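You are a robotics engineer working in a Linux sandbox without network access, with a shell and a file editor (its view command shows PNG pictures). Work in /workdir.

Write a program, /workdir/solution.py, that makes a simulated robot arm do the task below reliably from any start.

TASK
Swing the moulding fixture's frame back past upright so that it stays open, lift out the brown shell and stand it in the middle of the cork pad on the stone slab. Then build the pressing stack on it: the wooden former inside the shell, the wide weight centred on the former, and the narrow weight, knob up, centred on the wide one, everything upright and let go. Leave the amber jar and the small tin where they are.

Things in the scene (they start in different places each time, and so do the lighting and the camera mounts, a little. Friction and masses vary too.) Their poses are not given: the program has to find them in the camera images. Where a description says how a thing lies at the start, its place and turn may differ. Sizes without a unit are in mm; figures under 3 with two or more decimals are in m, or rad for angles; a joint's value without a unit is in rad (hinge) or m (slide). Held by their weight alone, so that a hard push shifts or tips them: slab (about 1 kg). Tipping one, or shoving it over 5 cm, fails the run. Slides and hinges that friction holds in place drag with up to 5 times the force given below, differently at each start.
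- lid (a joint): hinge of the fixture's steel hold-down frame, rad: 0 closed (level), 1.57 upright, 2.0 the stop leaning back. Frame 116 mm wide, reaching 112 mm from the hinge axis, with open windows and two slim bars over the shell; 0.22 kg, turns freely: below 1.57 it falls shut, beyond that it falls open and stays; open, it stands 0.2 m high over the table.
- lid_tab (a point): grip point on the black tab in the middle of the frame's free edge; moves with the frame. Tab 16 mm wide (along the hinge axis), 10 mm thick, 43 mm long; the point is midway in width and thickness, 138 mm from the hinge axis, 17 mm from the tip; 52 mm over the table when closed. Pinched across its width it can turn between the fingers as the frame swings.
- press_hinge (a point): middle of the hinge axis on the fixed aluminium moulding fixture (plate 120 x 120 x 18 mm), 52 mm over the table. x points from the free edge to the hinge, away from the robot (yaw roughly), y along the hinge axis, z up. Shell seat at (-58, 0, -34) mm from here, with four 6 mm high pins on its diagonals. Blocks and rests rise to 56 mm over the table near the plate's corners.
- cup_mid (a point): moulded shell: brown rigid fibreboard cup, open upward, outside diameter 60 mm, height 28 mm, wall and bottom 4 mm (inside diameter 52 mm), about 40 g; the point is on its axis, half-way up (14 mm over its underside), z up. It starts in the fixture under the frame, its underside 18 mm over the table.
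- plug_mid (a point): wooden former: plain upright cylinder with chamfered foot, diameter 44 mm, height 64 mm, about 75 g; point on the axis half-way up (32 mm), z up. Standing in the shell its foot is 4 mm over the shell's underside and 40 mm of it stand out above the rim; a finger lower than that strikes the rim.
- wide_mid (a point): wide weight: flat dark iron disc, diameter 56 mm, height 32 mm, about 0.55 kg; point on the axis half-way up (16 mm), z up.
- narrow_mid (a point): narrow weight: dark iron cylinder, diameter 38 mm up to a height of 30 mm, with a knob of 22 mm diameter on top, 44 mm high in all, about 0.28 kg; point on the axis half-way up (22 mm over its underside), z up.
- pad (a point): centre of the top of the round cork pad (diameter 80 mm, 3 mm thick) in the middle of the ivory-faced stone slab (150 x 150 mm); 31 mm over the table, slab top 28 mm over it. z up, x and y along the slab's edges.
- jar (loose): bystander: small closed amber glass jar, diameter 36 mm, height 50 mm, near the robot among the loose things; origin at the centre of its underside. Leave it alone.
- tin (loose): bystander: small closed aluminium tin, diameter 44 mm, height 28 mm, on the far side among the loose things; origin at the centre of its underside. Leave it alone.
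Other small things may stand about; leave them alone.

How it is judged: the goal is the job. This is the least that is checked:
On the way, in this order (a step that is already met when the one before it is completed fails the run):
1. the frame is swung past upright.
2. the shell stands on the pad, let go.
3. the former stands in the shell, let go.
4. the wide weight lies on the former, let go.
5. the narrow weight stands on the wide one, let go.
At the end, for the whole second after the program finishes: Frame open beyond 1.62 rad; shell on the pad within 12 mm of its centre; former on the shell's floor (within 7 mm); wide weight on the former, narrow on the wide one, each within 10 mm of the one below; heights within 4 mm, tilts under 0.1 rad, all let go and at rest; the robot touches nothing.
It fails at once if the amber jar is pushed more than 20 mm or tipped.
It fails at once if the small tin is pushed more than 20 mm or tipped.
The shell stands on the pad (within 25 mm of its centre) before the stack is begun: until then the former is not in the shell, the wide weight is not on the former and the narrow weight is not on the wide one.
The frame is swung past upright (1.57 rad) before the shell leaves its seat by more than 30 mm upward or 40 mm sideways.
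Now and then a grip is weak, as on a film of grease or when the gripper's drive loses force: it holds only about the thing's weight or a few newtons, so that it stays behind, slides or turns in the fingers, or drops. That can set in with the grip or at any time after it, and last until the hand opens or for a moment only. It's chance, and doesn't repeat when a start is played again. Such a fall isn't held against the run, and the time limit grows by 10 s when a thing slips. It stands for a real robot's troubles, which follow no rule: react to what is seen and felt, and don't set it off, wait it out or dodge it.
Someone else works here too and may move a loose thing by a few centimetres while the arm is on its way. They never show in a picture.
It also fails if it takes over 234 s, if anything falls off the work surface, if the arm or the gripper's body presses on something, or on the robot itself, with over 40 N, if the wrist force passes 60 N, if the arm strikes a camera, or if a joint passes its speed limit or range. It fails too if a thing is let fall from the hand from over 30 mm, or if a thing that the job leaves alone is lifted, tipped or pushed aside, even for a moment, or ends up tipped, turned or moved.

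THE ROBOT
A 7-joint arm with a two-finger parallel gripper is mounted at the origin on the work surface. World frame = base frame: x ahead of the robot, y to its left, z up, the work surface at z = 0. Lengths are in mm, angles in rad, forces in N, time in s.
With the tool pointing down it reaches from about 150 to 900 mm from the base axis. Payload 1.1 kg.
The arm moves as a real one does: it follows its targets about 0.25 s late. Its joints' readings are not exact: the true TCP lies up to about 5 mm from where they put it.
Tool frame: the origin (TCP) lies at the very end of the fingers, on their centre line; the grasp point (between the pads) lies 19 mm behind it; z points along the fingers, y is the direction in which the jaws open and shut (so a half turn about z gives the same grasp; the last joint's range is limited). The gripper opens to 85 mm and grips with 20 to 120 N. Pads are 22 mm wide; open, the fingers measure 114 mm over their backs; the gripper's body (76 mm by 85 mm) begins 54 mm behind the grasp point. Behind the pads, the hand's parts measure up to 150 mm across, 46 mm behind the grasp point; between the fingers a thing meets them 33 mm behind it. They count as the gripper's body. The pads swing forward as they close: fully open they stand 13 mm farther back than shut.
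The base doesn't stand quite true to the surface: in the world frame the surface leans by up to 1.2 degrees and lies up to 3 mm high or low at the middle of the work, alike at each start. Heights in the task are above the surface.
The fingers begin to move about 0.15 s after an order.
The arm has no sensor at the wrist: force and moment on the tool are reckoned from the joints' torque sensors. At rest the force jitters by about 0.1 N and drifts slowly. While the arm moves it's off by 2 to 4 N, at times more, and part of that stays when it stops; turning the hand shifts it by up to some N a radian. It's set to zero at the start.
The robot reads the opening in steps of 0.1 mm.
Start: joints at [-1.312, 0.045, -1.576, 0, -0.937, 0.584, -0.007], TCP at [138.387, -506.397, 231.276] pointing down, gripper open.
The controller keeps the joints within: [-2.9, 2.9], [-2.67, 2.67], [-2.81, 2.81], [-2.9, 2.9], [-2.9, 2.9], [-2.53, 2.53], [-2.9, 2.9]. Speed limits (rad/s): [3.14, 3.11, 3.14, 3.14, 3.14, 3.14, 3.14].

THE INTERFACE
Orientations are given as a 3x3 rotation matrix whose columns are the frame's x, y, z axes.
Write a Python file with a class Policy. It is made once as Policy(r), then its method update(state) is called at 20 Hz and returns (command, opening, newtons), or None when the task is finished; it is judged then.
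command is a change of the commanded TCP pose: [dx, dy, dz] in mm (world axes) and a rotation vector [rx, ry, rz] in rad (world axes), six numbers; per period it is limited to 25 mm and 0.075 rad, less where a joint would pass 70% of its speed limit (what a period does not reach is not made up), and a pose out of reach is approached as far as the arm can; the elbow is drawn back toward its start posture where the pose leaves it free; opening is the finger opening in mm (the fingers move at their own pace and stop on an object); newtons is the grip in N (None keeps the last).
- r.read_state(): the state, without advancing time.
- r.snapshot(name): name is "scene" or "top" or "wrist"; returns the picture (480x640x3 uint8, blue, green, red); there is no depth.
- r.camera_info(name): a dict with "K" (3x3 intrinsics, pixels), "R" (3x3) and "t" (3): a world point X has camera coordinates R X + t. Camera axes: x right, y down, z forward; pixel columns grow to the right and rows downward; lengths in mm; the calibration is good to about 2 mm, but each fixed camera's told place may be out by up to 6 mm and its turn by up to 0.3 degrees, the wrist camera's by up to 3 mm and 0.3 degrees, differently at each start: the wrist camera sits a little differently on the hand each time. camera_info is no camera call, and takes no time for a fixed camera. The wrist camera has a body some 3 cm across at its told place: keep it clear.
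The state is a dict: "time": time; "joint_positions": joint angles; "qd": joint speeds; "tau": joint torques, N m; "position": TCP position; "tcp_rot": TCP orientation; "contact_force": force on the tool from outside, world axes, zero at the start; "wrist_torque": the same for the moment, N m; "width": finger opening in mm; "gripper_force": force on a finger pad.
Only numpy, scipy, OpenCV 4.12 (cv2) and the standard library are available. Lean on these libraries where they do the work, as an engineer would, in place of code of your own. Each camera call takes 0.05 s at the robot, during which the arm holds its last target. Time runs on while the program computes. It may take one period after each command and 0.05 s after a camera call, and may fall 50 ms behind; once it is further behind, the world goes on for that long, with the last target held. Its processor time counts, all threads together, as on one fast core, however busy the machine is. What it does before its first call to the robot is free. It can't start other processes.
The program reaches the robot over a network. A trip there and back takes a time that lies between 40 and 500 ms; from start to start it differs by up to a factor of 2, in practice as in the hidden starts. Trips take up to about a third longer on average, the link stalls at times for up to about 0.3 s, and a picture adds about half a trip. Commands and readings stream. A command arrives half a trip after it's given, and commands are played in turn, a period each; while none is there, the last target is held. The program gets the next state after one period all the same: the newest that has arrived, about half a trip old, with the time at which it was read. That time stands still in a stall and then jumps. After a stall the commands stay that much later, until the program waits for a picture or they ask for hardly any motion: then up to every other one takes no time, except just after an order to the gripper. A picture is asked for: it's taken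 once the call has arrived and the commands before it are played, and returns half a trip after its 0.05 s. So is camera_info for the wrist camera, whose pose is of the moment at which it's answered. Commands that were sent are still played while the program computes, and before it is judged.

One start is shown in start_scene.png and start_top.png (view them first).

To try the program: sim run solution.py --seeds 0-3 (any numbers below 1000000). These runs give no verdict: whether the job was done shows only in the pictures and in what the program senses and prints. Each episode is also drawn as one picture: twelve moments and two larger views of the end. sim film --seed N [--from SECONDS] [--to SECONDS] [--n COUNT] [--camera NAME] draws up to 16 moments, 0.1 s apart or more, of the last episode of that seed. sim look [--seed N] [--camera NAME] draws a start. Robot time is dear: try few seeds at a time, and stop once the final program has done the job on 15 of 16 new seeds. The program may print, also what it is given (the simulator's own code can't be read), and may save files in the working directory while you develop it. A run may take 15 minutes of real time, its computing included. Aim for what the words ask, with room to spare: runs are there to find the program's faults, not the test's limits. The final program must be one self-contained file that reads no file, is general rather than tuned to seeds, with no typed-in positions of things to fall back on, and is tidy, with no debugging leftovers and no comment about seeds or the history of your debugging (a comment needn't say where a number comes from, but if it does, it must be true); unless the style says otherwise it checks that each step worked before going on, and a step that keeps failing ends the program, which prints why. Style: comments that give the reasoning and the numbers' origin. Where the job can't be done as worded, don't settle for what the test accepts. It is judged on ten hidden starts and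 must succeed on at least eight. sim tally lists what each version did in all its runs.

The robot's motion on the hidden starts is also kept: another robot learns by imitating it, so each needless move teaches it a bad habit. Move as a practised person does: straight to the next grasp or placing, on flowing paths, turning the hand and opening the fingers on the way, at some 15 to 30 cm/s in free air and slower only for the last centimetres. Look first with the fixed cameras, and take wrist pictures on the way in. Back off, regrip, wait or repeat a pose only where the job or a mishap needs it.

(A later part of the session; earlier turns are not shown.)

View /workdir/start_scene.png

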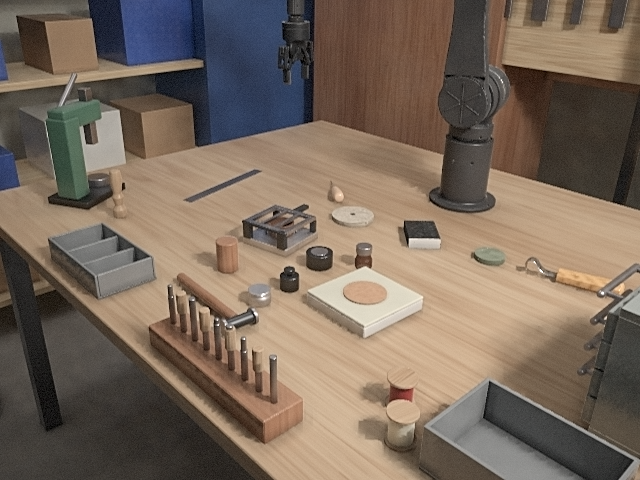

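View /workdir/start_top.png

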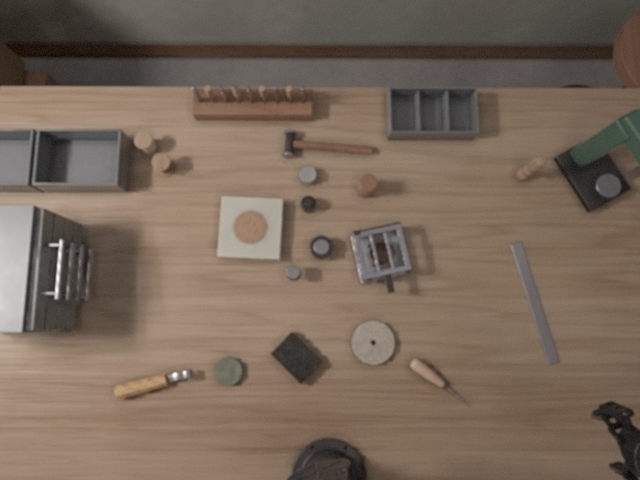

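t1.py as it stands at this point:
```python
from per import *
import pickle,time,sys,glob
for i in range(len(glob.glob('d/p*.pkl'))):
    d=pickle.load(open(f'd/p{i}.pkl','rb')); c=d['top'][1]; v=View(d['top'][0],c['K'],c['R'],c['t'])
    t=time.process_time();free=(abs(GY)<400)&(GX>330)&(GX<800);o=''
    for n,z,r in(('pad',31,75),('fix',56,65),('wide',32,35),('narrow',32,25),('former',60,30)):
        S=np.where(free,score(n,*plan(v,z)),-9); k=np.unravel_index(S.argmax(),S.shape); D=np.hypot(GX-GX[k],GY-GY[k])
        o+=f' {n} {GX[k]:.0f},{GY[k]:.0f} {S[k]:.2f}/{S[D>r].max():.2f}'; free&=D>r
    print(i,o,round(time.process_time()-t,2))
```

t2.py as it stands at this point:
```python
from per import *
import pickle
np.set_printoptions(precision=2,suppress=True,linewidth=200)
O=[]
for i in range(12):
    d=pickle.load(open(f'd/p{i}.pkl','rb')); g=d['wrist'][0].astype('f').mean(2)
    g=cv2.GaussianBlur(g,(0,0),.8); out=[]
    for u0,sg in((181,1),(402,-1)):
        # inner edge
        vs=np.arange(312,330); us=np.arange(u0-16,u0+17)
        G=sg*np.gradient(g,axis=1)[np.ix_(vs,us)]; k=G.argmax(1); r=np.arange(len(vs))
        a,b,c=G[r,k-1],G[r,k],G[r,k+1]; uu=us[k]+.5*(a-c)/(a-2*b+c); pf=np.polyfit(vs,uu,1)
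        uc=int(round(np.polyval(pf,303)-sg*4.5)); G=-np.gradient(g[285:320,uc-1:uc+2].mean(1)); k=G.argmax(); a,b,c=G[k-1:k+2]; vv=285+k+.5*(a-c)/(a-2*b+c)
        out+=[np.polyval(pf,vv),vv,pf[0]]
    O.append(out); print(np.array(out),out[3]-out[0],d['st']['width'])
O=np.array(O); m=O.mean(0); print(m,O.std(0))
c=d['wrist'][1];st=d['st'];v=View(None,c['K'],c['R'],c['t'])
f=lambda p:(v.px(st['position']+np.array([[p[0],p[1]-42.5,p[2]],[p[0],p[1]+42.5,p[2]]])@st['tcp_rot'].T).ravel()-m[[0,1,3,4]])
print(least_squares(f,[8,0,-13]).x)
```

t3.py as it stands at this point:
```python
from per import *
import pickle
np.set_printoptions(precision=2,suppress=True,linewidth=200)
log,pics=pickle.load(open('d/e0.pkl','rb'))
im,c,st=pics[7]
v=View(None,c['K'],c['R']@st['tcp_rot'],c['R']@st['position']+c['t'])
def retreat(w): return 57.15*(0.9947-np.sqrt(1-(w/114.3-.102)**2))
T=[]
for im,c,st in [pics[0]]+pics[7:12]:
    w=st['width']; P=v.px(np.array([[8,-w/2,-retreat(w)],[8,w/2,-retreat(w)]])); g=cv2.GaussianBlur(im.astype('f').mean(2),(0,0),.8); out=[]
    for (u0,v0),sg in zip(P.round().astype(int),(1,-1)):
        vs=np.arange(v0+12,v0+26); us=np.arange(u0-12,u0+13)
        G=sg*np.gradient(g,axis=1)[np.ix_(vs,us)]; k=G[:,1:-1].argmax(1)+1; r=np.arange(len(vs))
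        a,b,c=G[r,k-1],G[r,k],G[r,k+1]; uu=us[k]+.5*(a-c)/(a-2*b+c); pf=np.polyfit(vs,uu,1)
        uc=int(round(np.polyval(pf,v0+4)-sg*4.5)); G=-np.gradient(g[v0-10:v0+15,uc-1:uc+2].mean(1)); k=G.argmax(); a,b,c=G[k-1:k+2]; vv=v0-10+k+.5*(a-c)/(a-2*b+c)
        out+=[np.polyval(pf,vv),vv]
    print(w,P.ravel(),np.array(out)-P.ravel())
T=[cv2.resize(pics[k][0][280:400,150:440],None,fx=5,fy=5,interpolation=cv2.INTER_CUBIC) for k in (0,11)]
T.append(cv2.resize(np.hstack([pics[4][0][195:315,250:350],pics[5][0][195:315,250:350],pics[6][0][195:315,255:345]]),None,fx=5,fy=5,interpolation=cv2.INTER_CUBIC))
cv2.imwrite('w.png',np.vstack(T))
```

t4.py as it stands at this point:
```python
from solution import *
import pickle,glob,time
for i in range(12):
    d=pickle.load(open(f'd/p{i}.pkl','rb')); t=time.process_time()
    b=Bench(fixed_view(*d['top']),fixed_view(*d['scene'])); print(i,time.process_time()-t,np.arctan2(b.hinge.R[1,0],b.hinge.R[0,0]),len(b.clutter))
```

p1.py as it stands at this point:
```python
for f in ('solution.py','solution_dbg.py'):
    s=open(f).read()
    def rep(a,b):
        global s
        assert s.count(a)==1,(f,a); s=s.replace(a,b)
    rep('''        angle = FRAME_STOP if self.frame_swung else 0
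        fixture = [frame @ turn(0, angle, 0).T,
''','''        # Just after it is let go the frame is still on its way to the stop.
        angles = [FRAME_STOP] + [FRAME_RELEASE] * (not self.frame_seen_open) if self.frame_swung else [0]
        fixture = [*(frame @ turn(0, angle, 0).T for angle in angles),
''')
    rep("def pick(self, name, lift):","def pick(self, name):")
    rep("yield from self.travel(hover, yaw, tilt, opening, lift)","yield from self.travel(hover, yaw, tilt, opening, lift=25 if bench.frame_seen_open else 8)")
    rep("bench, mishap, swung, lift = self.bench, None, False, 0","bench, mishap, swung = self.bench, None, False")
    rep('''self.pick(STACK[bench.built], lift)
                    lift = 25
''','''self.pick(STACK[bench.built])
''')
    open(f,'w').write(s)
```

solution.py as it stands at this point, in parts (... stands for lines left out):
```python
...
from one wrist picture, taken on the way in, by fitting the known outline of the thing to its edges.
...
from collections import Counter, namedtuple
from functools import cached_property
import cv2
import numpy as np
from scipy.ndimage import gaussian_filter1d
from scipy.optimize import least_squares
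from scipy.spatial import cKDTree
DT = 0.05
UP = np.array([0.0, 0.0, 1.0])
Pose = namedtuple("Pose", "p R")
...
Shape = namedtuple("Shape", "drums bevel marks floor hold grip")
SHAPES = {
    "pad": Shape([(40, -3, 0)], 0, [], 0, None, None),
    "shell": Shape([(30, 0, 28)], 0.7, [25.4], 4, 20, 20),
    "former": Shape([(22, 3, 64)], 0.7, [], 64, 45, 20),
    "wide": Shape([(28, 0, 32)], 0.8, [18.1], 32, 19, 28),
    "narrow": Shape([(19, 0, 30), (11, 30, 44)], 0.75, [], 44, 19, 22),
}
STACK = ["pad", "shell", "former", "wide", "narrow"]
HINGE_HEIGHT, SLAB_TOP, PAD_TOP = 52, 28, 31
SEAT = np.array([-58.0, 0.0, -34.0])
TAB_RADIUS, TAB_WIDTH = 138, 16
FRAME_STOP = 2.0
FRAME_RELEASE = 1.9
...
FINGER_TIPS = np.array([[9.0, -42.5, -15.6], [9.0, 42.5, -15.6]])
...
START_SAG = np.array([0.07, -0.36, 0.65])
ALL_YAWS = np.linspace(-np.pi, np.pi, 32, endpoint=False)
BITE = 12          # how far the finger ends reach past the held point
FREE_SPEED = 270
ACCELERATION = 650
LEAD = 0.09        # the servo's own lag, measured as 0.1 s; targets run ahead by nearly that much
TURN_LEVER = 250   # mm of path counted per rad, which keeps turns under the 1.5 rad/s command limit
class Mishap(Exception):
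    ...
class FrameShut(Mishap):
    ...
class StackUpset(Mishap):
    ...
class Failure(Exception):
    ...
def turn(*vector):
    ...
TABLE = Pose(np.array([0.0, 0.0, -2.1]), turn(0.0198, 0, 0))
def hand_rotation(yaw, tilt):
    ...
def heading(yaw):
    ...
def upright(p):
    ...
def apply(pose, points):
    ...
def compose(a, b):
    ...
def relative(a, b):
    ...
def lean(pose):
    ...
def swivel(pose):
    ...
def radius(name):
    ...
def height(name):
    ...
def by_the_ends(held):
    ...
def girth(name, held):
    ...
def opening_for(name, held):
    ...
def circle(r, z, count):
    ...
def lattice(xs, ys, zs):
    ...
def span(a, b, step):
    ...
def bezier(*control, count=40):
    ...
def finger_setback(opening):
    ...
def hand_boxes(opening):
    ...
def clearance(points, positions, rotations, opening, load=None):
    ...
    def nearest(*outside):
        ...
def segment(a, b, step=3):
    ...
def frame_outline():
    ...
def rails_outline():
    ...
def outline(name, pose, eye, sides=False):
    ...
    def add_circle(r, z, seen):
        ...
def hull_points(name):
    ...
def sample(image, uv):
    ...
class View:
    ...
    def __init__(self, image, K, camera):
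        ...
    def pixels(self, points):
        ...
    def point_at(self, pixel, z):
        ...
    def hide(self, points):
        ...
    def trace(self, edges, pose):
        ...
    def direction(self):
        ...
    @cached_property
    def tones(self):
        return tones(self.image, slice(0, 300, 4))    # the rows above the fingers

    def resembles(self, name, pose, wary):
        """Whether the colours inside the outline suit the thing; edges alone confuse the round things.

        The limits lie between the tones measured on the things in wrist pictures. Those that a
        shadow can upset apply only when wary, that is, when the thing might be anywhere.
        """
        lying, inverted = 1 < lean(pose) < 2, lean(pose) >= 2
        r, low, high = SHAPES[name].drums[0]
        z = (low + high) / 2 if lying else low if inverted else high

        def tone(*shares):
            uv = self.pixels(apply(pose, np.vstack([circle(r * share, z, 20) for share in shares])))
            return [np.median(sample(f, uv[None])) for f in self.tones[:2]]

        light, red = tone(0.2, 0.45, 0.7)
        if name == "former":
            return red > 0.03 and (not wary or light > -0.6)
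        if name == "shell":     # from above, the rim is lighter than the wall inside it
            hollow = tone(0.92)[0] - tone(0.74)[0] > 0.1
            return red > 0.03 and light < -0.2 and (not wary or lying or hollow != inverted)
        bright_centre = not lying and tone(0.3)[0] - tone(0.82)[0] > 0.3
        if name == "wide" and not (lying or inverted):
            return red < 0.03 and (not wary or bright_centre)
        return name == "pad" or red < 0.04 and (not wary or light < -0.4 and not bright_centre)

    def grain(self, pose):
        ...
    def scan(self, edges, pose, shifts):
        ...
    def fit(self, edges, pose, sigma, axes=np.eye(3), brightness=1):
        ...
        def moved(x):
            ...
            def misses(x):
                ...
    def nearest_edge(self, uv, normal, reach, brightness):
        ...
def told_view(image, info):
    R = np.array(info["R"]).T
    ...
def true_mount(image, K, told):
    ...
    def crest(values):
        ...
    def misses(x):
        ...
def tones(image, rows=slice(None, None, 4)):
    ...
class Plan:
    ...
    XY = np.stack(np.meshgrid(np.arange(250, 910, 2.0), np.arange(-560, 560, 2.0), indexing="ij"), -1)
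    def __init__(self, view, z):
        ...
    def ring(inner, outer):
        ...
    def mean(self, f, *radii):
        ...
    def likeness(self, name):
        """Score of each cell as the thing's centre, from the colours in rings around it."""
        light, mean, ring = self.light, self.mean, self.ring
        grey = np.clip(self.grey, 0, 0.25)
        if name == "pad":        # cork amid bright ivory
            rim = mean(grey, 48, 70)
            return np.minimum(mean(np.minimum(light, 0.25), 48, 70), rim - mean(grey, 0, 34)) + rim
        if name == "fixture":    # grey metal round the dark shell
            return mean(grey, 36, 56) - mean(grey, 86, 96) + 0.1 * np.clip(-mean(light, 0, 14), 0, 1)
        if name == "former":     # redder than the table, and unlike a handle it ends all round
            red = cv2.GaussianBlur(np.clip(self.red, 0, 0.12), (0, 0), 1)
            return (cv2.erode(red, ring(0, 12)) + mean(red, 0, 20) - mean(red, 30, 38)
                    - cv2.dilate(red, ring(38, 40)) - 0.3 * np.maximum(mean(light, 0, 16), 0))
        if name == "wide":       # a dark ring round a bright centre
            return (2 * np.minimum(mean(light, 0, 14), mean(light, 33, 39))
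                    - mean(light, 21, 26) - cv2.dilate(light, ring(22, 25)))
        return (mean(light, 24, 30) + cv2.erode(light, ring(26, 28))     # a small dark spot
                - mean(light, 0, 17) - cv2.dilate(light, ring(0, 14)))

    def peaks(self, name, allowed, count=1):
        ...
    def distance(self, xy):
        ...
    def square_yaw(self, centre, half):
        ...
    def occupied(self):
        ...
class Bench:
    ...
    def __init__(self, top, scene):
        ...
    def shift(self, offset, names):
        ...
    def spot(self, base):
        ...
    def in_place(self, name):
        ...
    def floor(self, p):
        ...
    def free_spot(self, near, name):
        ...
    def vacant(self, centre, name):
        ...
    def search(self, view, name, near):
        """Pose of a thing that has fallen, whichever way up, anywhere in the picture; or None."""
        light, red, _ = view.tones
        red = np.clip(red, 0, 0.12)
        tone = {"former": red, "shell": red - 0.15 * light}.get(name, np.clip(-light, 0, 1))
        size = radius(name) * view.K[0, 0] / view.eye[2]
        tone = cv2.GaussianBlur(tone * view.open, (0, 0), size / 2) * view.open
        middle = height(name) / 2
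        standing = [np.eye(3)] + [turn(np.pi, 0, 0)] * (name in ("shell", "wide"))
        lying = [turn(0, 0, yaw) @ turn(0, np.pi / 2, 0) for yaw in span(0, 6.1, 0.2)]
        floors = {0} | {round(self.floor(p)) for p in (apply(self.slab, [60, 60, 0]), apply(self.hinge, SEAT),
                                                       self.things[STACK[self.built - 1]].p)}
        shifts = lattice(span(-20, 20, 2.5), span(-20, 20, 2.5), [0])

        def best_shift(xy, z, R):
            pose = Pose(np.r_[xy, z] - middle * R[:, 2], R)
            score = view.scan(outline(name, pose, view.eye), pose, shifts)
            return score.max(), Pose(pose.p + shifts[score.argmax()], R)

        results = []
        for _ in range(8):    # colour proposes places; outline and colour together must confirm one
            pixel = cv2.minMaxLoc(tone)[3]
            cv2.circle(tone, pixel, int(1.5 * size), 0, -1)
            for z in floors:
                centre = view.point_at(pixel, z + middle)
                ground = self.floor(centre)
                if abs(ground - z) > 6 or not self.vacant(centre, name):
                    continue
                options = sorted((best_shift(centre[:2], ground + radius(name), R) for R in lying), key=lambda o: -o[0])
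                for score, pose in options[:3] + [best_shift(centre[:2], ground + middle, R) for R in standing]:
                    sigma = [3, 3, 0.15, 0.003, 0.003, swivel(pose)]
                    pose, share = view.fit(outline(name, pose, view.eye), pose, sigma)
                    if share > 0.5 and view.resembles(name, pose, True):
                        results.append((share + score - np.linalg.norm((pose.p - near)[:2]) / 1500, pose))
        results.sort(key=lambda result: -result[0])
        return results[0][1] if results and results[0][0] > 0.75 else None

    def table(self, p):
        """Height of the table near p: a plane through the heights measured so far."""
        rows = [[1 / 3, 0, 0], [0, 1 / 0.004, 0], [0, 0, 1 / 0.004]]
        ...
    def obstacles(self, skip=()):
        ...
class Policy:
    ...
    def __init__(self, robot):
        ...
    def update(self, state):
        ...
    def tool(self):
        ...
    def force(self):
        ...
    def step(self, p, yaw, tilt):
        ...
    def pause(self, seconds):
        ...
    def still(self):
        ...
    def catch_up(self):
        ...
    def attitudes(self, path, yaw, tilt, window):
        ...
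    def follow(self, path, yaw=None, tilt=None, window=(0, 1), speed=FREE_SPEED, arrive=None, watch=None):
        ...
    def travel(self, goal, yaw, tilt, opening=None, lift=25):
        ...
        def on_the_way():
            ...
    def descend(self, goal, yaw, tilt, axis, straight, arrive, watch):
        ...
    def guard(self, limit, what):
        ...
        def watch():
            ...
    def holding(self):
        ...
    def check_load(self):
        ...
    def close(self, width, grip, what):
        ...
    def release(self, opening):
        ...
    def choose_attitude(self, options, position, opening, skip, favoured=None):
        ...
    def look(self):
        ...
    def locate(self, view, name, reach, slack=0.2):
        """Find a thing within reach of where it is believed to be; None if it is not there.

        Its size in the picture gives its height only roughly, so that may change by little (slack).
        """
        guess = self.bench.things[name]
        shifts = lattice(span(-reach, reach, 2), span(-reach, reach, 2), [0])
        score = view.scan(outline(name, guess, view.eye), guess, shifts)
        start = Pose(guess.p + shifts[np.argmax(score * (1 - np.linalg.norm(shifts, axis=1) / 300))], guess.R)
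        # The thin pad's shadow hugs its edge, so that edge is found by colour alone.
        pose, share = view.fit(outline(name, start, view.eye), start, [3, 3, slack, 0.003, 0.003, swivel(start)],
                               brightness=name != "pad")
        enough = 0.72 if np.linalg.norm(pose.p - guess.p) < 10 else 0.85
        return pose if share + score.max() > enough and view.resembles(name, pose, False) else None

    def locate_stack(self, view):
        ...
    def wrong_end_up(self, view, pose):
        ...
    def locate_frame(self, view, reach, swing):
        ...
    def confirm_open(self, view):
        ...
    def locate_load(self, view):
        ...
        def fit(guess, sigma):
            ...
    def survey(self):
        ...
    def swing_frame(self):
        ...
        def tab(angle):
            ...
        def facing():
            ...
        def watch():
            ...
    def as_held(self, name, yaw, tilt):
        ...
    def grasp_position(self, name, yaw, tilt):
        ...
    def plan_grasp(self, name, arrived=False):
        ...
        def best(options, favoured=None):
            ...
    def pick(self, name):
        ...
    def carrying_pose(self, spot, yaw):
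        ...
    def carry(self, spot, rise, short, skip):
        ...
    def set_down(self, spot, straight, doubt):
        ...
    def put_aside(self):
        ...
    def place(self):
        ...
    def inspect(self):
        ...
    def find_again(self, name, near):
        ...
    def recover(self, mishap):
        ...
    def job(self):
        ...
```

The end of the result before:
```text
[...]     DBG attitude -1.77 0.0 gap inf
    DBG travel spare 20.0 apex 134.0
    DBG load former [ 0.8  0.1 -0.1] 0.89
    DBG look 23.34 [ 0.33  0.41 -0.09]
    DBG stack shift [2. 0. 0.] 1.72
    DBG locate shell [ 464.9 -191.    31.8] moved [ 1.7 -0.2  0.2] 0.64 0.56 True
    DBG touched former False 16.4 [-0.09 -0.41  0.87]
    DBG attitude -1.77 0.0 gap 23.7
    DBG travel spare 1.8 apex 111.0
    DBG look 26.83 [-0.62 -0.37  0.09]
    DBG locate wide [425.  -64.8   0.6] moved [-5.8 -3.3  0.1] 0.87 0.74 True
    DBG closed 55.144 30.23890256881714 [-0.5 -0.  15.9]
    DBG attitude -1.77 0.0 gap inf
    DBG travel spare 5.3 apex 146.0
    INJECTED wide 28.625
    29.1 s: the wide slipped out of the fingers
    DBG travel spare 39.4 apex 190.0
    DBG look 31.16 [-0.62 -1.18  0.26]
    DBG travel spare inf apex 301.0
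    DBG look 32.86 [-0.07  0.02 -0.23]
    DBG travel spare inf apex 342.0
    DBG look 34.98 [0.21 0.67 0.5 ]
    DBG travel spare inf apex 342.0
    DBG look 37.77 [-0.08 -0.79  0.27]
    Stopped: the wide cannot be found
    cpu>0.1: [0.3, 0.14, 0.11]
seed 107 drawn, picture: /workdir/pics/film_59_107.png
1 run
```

```bash
cd /workdir && ls -t d/*.pkl | head -3; cat show.py; cat > rv.py <<'E'
import pickle,sys,numpy as np,cv2
import solution as S
np.set_printoptions(precision=2,suppress=True,linewidth=200)
def load(r): return pickle.load(open(f'd/r{r}.pkl','rb'))
def view(R,i):
    p=R['pics'][i]; v=S.View(R['raw'][p['k']][1],p['K'],S.Pose(*p['cam'])); v.open=p['open'].copy(); return v
def bench(R,i):
    top,scene=(S.told_view(R['raw'][k][1],R['info'][n]) for k,n in enumerate(('top','scene')))
    b=S.Bench(top,scene); p=R['pics'][i]
    b.clutter+=(S.apply(S.Pose(*p['hinge']),S.SEAT)-S.apply(b.hinge,S.SEAT))*[1,1,0]
    b.things={n:S.Pose(*q) for n,q in p['things'].items()}; b.hinge=S.Pose(*p['hinge']); b.shift(np.zeros(3),[]); return b
E
python3 - <<'E'
from rv import *
import glob,os
f=sorted(glob.glob('d/r*.pkl'),key=os.path.getmtime)[-2]; R=pickle.load(open(f,'rb'))
L=R['log']; prev=None
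for st,p,y,t,o,l,c in L:
    if l!=prev: print('%.1f'%st['time'],l,p,st['width'],st['gripper_force'])
    prev=l
I=[cv2.resize(R['raw'][p['k']][1],(320,240)) for p in R['pics']]
while len(I)%5: I.append(0*I[0])
cv2.imwrite('w.png',np.vstack([np.hstack(I[i:i+5]) for i in range(0,len(I),5)]))
R=load(197594); cv2.imwrite('w2.png',np.hstack([R['raw'][R['pics'][i]['k']][1] for i in (6,7)]))
E
```

```text
d/r197594.pkl
d/r354100.pkl
d/r158995.pkl
import pickle,sys,cv2,numpy as np
R=pickle.load(open(f'd/r{sys.argv[1]}.pkl','rb')); I=[]
ks=[p['k'] for p in R['pics']]
if len(sys.argv)>2: ks=[ks[int(a)] for a in sys.argv[2:]]
for k in ks:
    full=len(sys.argv)>2
    im=cv2.resize(R['raw'][k][1],None,fx=1.5,fy=1.5,interpolation=cv2.INTER_CUBIC)
    for j,uv,sh in R['fits']:
        if j==k:
            for u in uv: cv2.circle(im,tuple(((u+.5)*1.5-.5).round().astype(int).tolist()),1,(0,255,0) if sh>.55 else (0,0,255),-1)
    I.append(im if full else im[100:660,220:700])
n=2 if len(sys.argv)>2 else 4
while len(I)%n: I.append(0*I[0])
cv2.imwrite('w.png',np.vstack([np.hstack(I[i:i+n]) for i in range(0,len(I),n)]))
13.8 shell [577.65 296.84  26.48] 59.324999999999996 20.791851421818137
19.4 None [ 583.29 -341.59   32.69] 59.212 22.076772479340434
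24.5 former [649.24 110.96  36.4 ] 43.392 21.309826970100403
29.6 None [ 580.77 -338.65   64.11] 43.392 20.948145389556885
34.0 wide [578.68 -47.23   8.2 ] 55.144 30.244377851486206
42.8 None [ 510.34 -159.46    1.82] 55.144 31.049416065216064
51.1 wide [ 511.24 -158.1     8.29] 55.144 29.16842132806778
51.9 None [ 532.83 -269.94  122.84] 42.262 0.0
58.0 wide [ 509.15 -158.44    8.28] 55.144 29.707265496253967
62.2 None [ 583.55 -342.35   99.8 ] 55.144 30.835302472114563
66.8 narrow [469.4  -11.19  11.36] 37.177 23.061051070690155
71.4 None [ 582.1  -342.51  136.01] 36.951 28.771929144859314
```

View /workdir/w.png

View /workdir/w2.png

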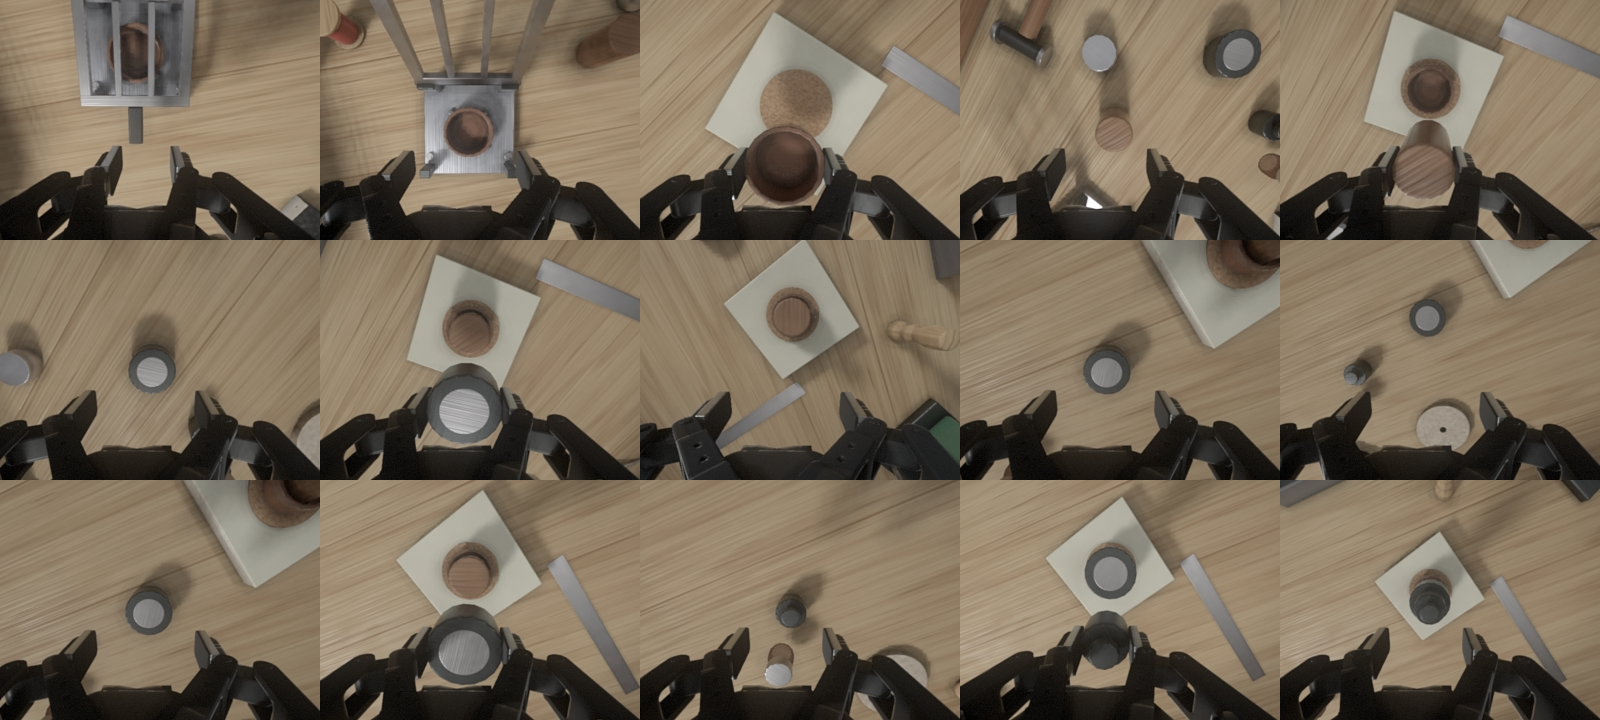

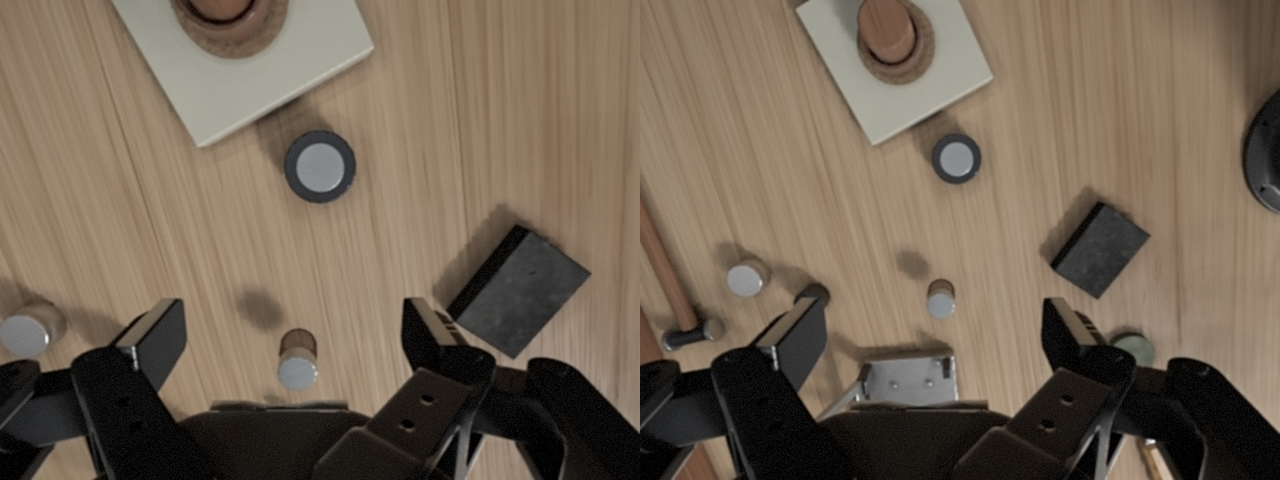

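```bash
cd /workdir && cat > t1.py <<'E'
from rv import *
import solution_dbg as D
def tones(v,name,pose):
    r,low,high=S.SHAPES[name].drums[0]
    def tone(*sh):
        uv=v.pixels(S.apply(pose,np.vstack([S.circle(r*s,high,20) for s in sh]))); return np.array([np.median(S.sample(f,uv[None])) for f in v.tones])
    return tone(.2,.45,.7),tone(.3)[0]-tone(.82)[0],tone(.92)[0]-tone(.74)[0]
def loc(v,name,guess,reach=20):
    sh=S.lattice(S.span(-reach,reach,2),S.span(-reach,reach,2),[0]); sc=v.scan(S.outline(name,guess,v.eye),guess,sh)
    st=S.Pose(guess.p+sh[sc.argmax()],guess.R); pose,share=v.fit(S.outline(name,st,v.eye),st,[3,3,.2,.003,.003,1e-4]); return pose,share,sc.max()
if __name__=='__main__':
  for r,i,n in [(354100,1,'shell'),(354100,4,'shell'),(354100,3,'former'),(354100,6,'former'),(354100,7,'former'),(354100,11,'former'),(197594,6,'wide'),(197594,7,'wide')]:
    R=load(r); v=view(R,i); pose,sh,sc=loc(v,n,S.Pose(*R['pics'][i]['things'][n])); print(r,i,n,pose.p,'%.2f %.2f'%(sh,sc),tones(v,n,pose),v.resembles(n,pose,False),v.resembles(n,pose,True))
  b=bench(R,6); b.built=3; v=view(R,6); print(b.vacant(pose.p,'wide'), np.linalg.norm(b.clutter[:,:2]-pose.p[:2],axis=1).min())
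  light=v.tones[0]; tone=np.clip(-light,0,1); size=28*v.K[0,0]/v.eye[2]; tone=cv2.GaussianBlur(tone*v.open,(0,0),size/2)*v.open
  for _ in range(10):
    px=cv2.minMaxLoc(tone); print(px[1],px[3]); cv2.circle(tone,px[3],int(1.5*size),0,-1)
E
python3 t1.py
```

```text
354100 1 shell [575.31 297.3   18.19] 0.70 0.71 (array([-0.63,  0.08,  0.01], dtype=float32), np.float32(0.06504214), np.float32(0.5397009)) True True
354100 4 shell [ 582.17 -340.13   31.76] 0.65 0.38 (array([-0.71,  0.09, -0.04], dtype=float32), np.float32(0.023268998), np.float32(0.5084385)) True True
354100 3 former [649.27 110.91   0.31] 0.79 0.46 (array([-0.11,  0.06, -0.03], dtype=float32), np.float32(-0.012226418), np.float32(-0.057016864)) True True
354100 6 former [ 581.34 -338.2    35.73] 0.36 0.32 (array([-0.36,  0.08, -0.06], dtype=float32), np.float32(-0.062134117), np.float32(-0.03180343)) True True
354100 7 former [ 583.68 -342.35   35.54] 0.82 0.54 (array([-0.27,  0.08, -0.06], dtype=float32), np.float32(-0.028079286), np.float32(-0.037474692)) True True
354100 11 former [ 581.31 -340.98   35.74] 0.41 0.54 (array([-0.24,  0.08, -0.07], dtype=float32), np.float32(0.008835435), np.float32(-0.011873305)) True True
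197594 6 wide [425.21 -64.46   0.65] 0.96 0.80 (array([ 0.08, -0.17,  0.37], dtype=float32), np.float32(0.8502883), np.float32(-0.012823105)) True True
197594 7 wide [427.1  -65.02   0.61] 0.96 0.81 (array([ 0.11, -0.17,  0.37], dtype=float32), np.float32(0.87461305), np.float32(0.011141479)) True True
True 155.23901576644897
0.770700216293335 (505, 258)
0.7245559692382812 (544, 286)
0.6899239420890808 (639, 479)
0.5877833366394043 (468, 289)
0.5867984890937805 (204, 0)
0.49159500002861023 (252, 1)
0.44501355290412903 (549, 238)
0.4341581463813782 (295, 136)
0.34347617626190186 (228, 43)
0.27958622574806213 (0, 301)
```

```bash
cd /workdir && cat > t2.py <<'E'
from t1 import *
R=load(354100); p=R['pics'][1]; print(p['tool'],p['things']['shell'])
im=cv2.resize(cv2.imread('pics/film_57_100.png')[675:1125,:600],(640,480),interpolation=cv2.INTER_CUBIC)
v=S.View(im,p['K'],S.Pose(*p['cam'])); v.open=p['open']
pose,sh,sc=loc(v,'shell',S.Pose(*p['things']['shell']),50); print(pose.p,sh,sc,tones(v,'shell',pose),v.resembles('shell',pose,False))
cv2.imwrite('w.png',np.hstack([im,R['raw'][p['k']][1]]))
E
python3 t2.py
```

View /workdir/w.png

```text
(array([564.03, 298.29, 104.76]), array([[ 0.96, -0.2 ,  0.2 ],
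       [-0.19, -0.98, -0.04],
       [ 0.2 ,  0.  , -0.98]])) (array([576.94, 295.87,  17.95]), array([[1., 0., 0.],
       [0., 1., 0.],
       [0., 0., 1.]]))
[580.11 289.8   17.87] 0.5535714285714286 0.6443861552647182 (array([-0.52,  0.04,  0.09], dtype=float32), np.float32(-0.09776789), np.float32(0.50396657)) True
```

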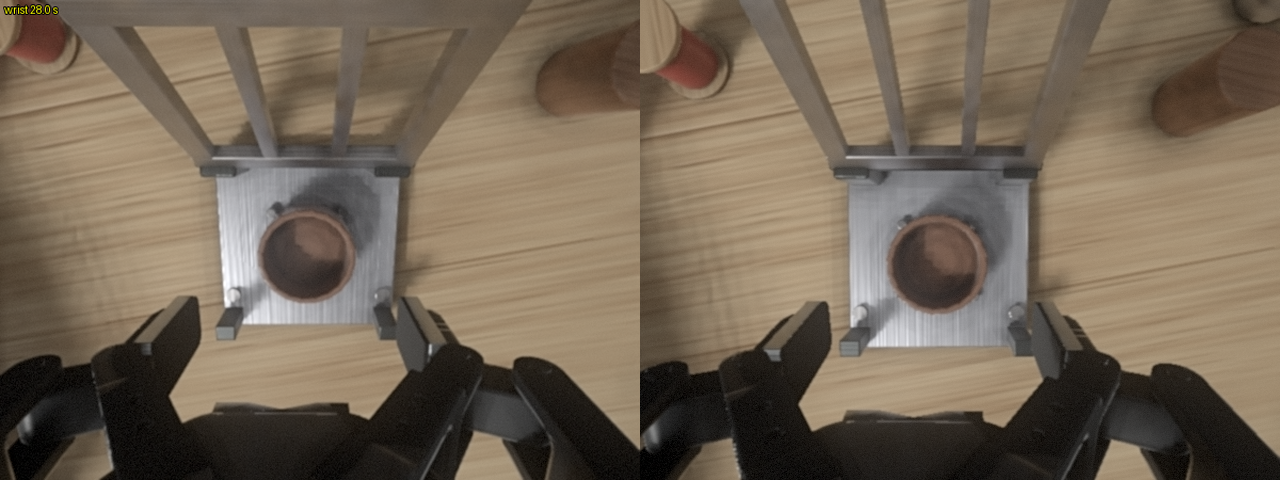

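```bash
cd /workdir && cat > t3.py <<'E'
from t1 import *
import glob,collections
out=collections.defaultdict(list)
for f in glob.glob('d/r*.pkl'):
    try:
        R=pickle.load(open(f,'rb')); P=R['pics']
        for i,p in enumerate(P[:-1]):
            v=None
            nxt=P[i+1]
            if p['load'] is None and nxt['load']: n=nxt['load'][0]; kind='pick'
            elif p['load'] and p['load'][0]!='shell': n=S.STACK[S.STACK.index(p['load'][0])-1]; kind='base'
            else: continue
            g=S.Pose(*nxt['things'][n])
            if S.lean(g)>.2: continue
            v=view(R,i); pose,sh,sc=loc(v,n,g,8); t=tones(v,n,pose)
            out[n,kind].append((sh+sc,t[0][0],t[0][1],t[1],t[2],np.linalg.norm(pose.p-g.p)))
    except Exception as e: pass
for k,a in sorted(out.items()):
    a=np.array(a); print(k,len(a))
    for nm,c in zip(('edge','light','red','centre','hollow','moved'),a.T): print('   ',nm,np.sort(c)[:4],np.median(c).round(2),np.sort(c)[-4:])
E
python3 t3.py
```

```text
('former', 'base') 23
    edge [0.68 0.88 0.92 0.98] 1.23 [1.47 1.5  1.52 1.66]
    light [-0.89 -0.57 -0.5  -0.44] -0.3 [-0.18 -0.18 -0.17 -0.14]
    red [0.06 0.07 0.08 0.08] 0.09 [0.11 0.13 0.13 0.14]
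    centre [-0.13 -0.1  -0.09 -0.06] -0.0 [0.04 0.05 0.05 0.08]
    hollow [-0.24 -0.11 -0.09 -0.08] -0.05 [0.01 0.02 0.02 0.04]
    moved [0.02 0.08 0.12 0.25] 1.05 [1.31 1.4  1.42 1.48]
('former', 'pick') 25
    edge [1.01 1.02 1.05 1.07] 1.19 [1.31 1.34 1.37 1.45]
    light [-0.36 -0.34 -0.32 -0.31] -0.24 [-0.16 -0.15 -0.11 -0.08]
    red [0.04 0.05 0.06 0.07] 0.09 [0.12 0.12 0.13 0.13]
    centre [-0.03 -0.03 -0.03 -0.02] -0.01 [0.02 0.02 0.03 0.04]
    hollow [-0.09 -0.08 -0.08 -0.07] -0.03 [0.01 0.01 0.03 0.03]
    moved [0.02 0.03 0.03 0.04] 0.07 [0.67 0.69 0.74 1.17]
('narrow', 'pick') 21
    edge [1.09 1.14 1.15 1.17] 1.27 [1.32 1.33 1.36 1.46]
    light [-1.01 -0.97 -0.97 -0.92] -0.69 [-0.54 -0.53 -0.5  -0.46]
    red [-0.19 -0.18 -0.18 -0.17] -0.15 [-0.11 -0.1  -0.07 -0.06]
    centre [-0.61  0.05  0.06  0.06] 0.12 [0.17 0.17 0.22 0.23]
    hollow [-0.18 -0.12 -0.04 -0.04] 0.04 [0.08 0.11 0.16 0.21]
    moved [0.05 0.05 0.06 0.07] 0.11 [0.18 0.18 0.19 0.65]
('shell', 'base') 25
    edge [0.76 0.96 1.02 1.05] 1.17 [1.25 1.27 1.29 1.34]
    light [-1.15 -1.01 -1.01 -1.  ] -0.9 [-0.67 -0.61 -0.6  -0.5 ]
    red [0.05 0.09 0.09 0.09] 0.12 [0.15 0.15 0.16 0.19]
    centre [-0.12 -0.11 -0.06 -0.04] 0.15 [0.33 0.33 0.4  0.46]
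    hollow [0.05 0.45 0.51 0.51] 0.79 [1.06 1.1  1.16 1.26]
    moved [0.03 0.05 0.08 0.09] 0.9 [1.85 1.97 4.02 4.42]
('shell', 'pick') 26
    edge [1.05 1.27 1.29 1.3 ] 1.54 [1.63 1.63 1.65 1.65]
    light [-1.02 -0.99 -0.89 -0.88] -0.74 [-0.59 -0.57 -0.54 -0.39]
    red [0.04 0.05 0.08 0.08] 0.1 [0.12 0.12 0.12 0.14]
    centre [0.06 0.11 0.11 0.14] 0.21 [0.38 0.39 0.4  0.55]
    hollow [0.5  0.51 0.51 0.54] 0.86 [1.09 1.11 1.13 1.26]
    moved [0.1  0.12 0.13 0.15] 0.24 [0.34 0.38 0.55 1.66]
('wide', 'base') 21
    edge [1.18 1.48 1.53 1.56] 1.67 [1.74 1.74 1.74 1.75]
    light [-0.8  -0.35 -0.35 -0.17] -0.11 [-0.   -0.    0.    0.13]
    red [-0.17 -0.17 -0.17 -0.17] -0.15 [-0.12 -0.11 -0.1   0.12]
    centre [-0.52  0.42  0.5   0.51] 0.62 [0.74 0.75 0.76 0.94]
    hollow [-0.09 -0.07 -0.06 -0.05] -0.02 [0.02 0.03 0.06 0.09]
    moved [0.05 0.08 0.11 0.17] 0.78 [1.38 1.4  1.5  1.82]
('wide', 'pick') 23
    edge [1.35 1.4  1.49 1.5 ] 1.59 [1.7  1.71 1.73 1.78]
    light [-0.2  -0.19 -0.18 -0.17] 0.03 [0.15 0.16 0.16 0.17]
    red [-0.18 -0.17 -0.17 -0.17] -0.15 [-0.11 -0.11 -0.11 -0.11]
    centre [0.49 0.56 0.58 0.59] 0.67 [0.82 0.83 0.85 0.91]
    hollow [-0.17 -0.13 -0.09 -0.09] -0.03 [0.01 0.05 0.05 0.1 ]
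    moved [0.02 0.02 0.04 0.04] 0.12 [0.25 0.3  0.61 0.63]
```

```bash
cd /workdir && cat > t4.py <<'E'
from t1 import *
import glob,collections
out=collections.defaultdict(list)
for f in glob.glob('d/r*.pkl'):
    try:
        R=pickle.load(open(f,'rb')); P=R['pics']
        for i,p in enumerate(P[:-1]):
            nxt=P[i+1]
            if not p['load'] or nxt['load']: continue
            n=p['load'][0]; g=S.Pose(*nxt['things'][n])
            if S.lean(g)>.2 or g.p[2]<20: continue
            v=view(R,i); pose,sh,sc=loc(v,n,g,8); t=tones(v,n,pose)
            out[n].append((sh+sc,np.linalg.norm(pose.p-g.p)))
    except Exception as e: pass
for k,a in sorted(out.items()): print(k,sorted([(round(float(x),2),round(float(y))) for x,y in a])[::-1])
E
python3 t4.py
```

```text
former [(1.54, 7), (1.51, 5), (1.5, 5), (1.47, 5), (1.46, 5), (1.45, 5), (1.44, 6), (1.44, 5), (1.41, 5), (1.41, 4), (1.39, 5), (1.37, 7), (1.36, 7), (1.36, 5), (1.35, 5), (1.33, 7), (1.33, 5), (1.32, 5), (1.31, 7), (1.31, 5), (1.28, 4), (1.18, 4)]
narrow [(0.99, 9), (0.9, 2), (0.65, 8), (0.64, 9), (0.64, 7), (0.63, 10), (0.61, 9), (0.61, 2), (0.6, 9), (0.6, 7), (0.59, 9), (0.59, 7), (0.58, 6), (0.57, 8), (0.56, 5), (0.56, 5), (0.56, 5), (0.55, 9), (0.54, 8), (0.53, 8), (0.53, 8)]
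shell [(0.62, 8), (0.54, 7), (0.53, 10), (0.53, 10), (0.53, 9), (0.53, 7), (0.52, 9), (0.51, 8), (0.5, 9), (0.5, 8), (0.49, 8), (0.48, 9), (0.45, 10), (0.45, 10), (0.45, 8), (0.44, 4), (0.43, 11), (0.43, 8), (0.42, 10), (0.42, 9), (0.42, 9), (0.41, 11), (0.4, 12), (0.39, 8), (0.36, 9), (0.33, 8)]
wide [(1.05, 4), (1.03, 4), (1.0, 5), (0.97, 4), (0.96, 3), (0.95, 6), (0.94, 4), (0.93, 4), (0.92, 5), (0.92, 4), (0.89, 4), (0.88, 5), (0.87, 5), (0.86, 5), (0.82, 3), (0.77, 4), (0.74, 12), (0.73, 5), (0.39, 5), (0.36, 5)]
```

```bash
cd /workdir && cat > p2.py <<'E'
for f in ('solution.py','solution_dbg.py'):
    s=open(f).read()
    def rep(a,b):
        global s
        assert s.count(a)==1,(f,a); s=s.replace(a,b)
    rep('''        The limits lie between the tones measured on the things in wrist pictures. Those that a
        shadow can upset apply only when wary, that is, when the thing might be anywhere.
''','''        In wrist pictures the redness of the brown things measures 0.03 to 0.19 and that of the iron
        tops under -0.05. Limits that glare or shadow can upset apply only when wary, that is, when the
        thing might be anywhere and must be told from the bare table too.
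''')
    rep('''        if name == "former":
            return red > 0.03 and (not wary or light > -0.6)''','''        brown = red > (0.015 if wary else -0.02)
        if name == "former":
            return brown and (not wary or light > -0.7)''')
    rep("return red > 0.03 and light < -0.2 and (not wary or lying or hollow != inverted)",
        "return brown and (not wary or light < -0.2 and (lying or hollow != inverted))")
    rep("return red < 0.03 and (not wary or bright_centre)","return red < 0 and (not wary or bright_centre)")
    rep("(not wary or light < -0.4 and not bright_centre)","(not wary or light < -0.35 and not bright_centre)")
    rep('''        enough = 0.72 if np.linalg.norm(pose.p - guess.p) < 10 else 0.85
''','''        # The farther from where it was expected, the better the proof must be.
        enough = np.interp(np.linalg.norm(pose.p - guess.p), [4, 12], [0.5, 0.85])
''')
    rep('''        tone = cv2.GaussianBlur(tone * view.open, (0, 0), size / 2) * view.open
''','''        if name == "wide":    # fill in its bright centre
            tone = cv2.morphologyEx(tone, cv2.MORPH_CLOSE, np.ones((int(1.3 * size) | 1,) * 2, np.uint8))
        tone = cv2.GaussianBlur(tone * view.open, (0, 0), size / 2) * view.open
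''')
    rep('''        results = []
        for _ in range(8):    # colour proposes places; outline and colour together must confirm one
            pixel = cv2.minMaxLoc(tone)[3]
            cv2.circle(tone, pixel, int(1.5 * size), 0, -1)
            for z in floors:
                centre = view.point_at(pixel, z + middle)
                ground = self.floor(centre)
                if abs(ground - z) > 6 or not self.vacant(centre, name):
                    continue
                options = sorted((best_shift(centre[:2], ground + radius(name), R) for R in lying), key=lambda o: -o[0])
                for score, pose in options[:3] + [best_shift(centre[:2], ground + middle, R) for R in standing]:
                    sigma = [3, 3, 0.15, 0.003, 0.003, swivel(pose)]
                    pose, share = view.fit(outline(name, pose, view.eye), pose, sigma)
                    if share > 0.5 and view.resembles(name, pose, True):
                        results.append((share + score - np.linalg.norm((pose.p - near)[:2]) / 1500, pose))
''','''        # Its last known place and the colours propose places; outline and colour together must confirm one.
        places = [apply(self.things[name], middle * UP)]
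        for _ in range(20):
            pixel = cv2.minMaxLoc(tone)[3]
            cv2.circle(tone, pixel, int(1.5 * size), 0, -1)
            for z in floors:
                centre = view.point_at(pixel, z + middle)
                if abs(self.floor(centre) - z) <= 6 and self.vacant(centre, name):
                    places.append(centre)
        results = []
        for centre in places[:10]:
            ground = self.floor(centre)
            options = sorted((best_shift(centre[:2], ground + radius(name), R) for R in lying), key=lambda o: -o[0])
            for score, pose in options[:3] + [best_shift(centre[:2], ground + middle, R) for R in standing]:
                pose, share = view.fit(outline(name, pose, view.eye), pose, [3, 3, 0.15, 0.003, 0.003, swivel(pose)])
                if share > 0.5 and view.resembles(name, pose, True):
                    results.append((share + score - np.linalg.norm((pose.p - near)[:2]) / 1500, pose))
''')
    open(f,'w').write(s)
E
cp solution.py old_solution.py; python3 p2.py; cat > t5.py <<'E'
from t1 import *
import glob,collections,time,os
import old_solution as O
# every picture taken with an empty hand before a later successful grasp: search must find the thing where it was then grasped
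for f in sorted(glob.glob('d/r*.pkl'),key=os.path.getmtime)[-24:]:
    R=pickle.load(open(f,'rb')); P=R['pics']; row=[]
    for i,p in enumerate(P[:-1]):
        if p['load'] or i==0: continue
        if P[i+1]['load']: j=i+1
        elif i+2<len(P) and P[i+2]['load'] and p['w']>80: j=i+2
        elif '197594' in f and i in (6,7): j=None
        else: continue
        n=P[j]['load'][0] if j else 'wide'; g=S.Pose(*P[j or i]['things'][n])
        b=bench(R,i); b.built=S.STACK.index(n); b.frame_swung=True
        b.things[n]=S.upright(b.things[n].p+[0,600,0])   # no help from the last known place
        v=view(R,i); t=time.process_time(); q=b.search(v,n,np.array(p['tool'][0])); t=time.process_time()-t
        c=lambda q:S.apply(q,S.height(n)/2*S.UP)
        ok=q is not None and np.linalg.norm(c(q)-c(g))<8 and (q.R[:,2]@g.R[:,2]>.9 or n=='former' and abs(q.R[:,2]@g.R[:,2])>.9)
        row.append('%s%d%s:%s'%(n[0],i,'L' if S.lean(g)>1 else '','ok' if ok else 'NONE' if q is None else 'BAD%s%s'%((c(q)-c(g)).round(),q.R[:,2].round(1))))
    print(f[3:9],' '.join(row),'%.1f'%t)
E
python3 t5.py
```

```text
7.pkl s1:ok f3:ok w5:ok n7:ok 0.3
8.pkl s1:ok f3:ok w5:ok n7:ok 1.0
9.pkl s1:ok f3:ok f5:ok f6:ok w8:ok n10:ok 1.1
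10.pkl s3:ok s4:ok n13:ok n14:ok 1.1
117938 s5:NONE s6:ok f9:ok f10:ok w13:ok w14:ok w16:NONE w17:ok n21:ok n22:ok 1.1
117937 s5:ok s6:ok f11:ok w21:ok n26:BAD[-18. 133.  14.][-1.   0.1 -0. ] 0.9
144919 s1:ok 0.9
145003 s1:ok f6:ok w8:ok n10:ok 1.1
144988 s1:ok f11:ok w13:ok n15:ok 1.0
125842 s1:ok f4:ok f5:ok w7:ok n9:ok 1.1
105287 s1:ok f3:ok w5:ok n7:ok 1.0
104826 s1:ok f3:ok w5:ok n7:ok 1.0
105226 s1:ok f3:ok w5:ok n7:ok 1.1
104854 s1:ok f3:ok w5:ok n7:ok 1.0
173444 s1:ok f3:ok w5:ok n7:ok 1.0
176370 s1:ok f3:ok w5:ok n7:ok 1.1
176237 s1:ok f3:ok w5:ok n7:ok 0.9
179667 s1:ok f3:ok w6:ok w7:ok n9:ok 1.1
690009  1.1
603593  1.1
631737  1.1
158995 s4:ok s5:ok f8:ok f9:ok w11:ok n13:ok 1.0
354100 s1:ok f3:ok w5:ok w9:ok w10:ok n12:BAD[-30. 218.  -3.][ 1.   0.2 -0. ] 1.1
197594 s1:ok f3:ok w6:ok w7:ok 0.4
```

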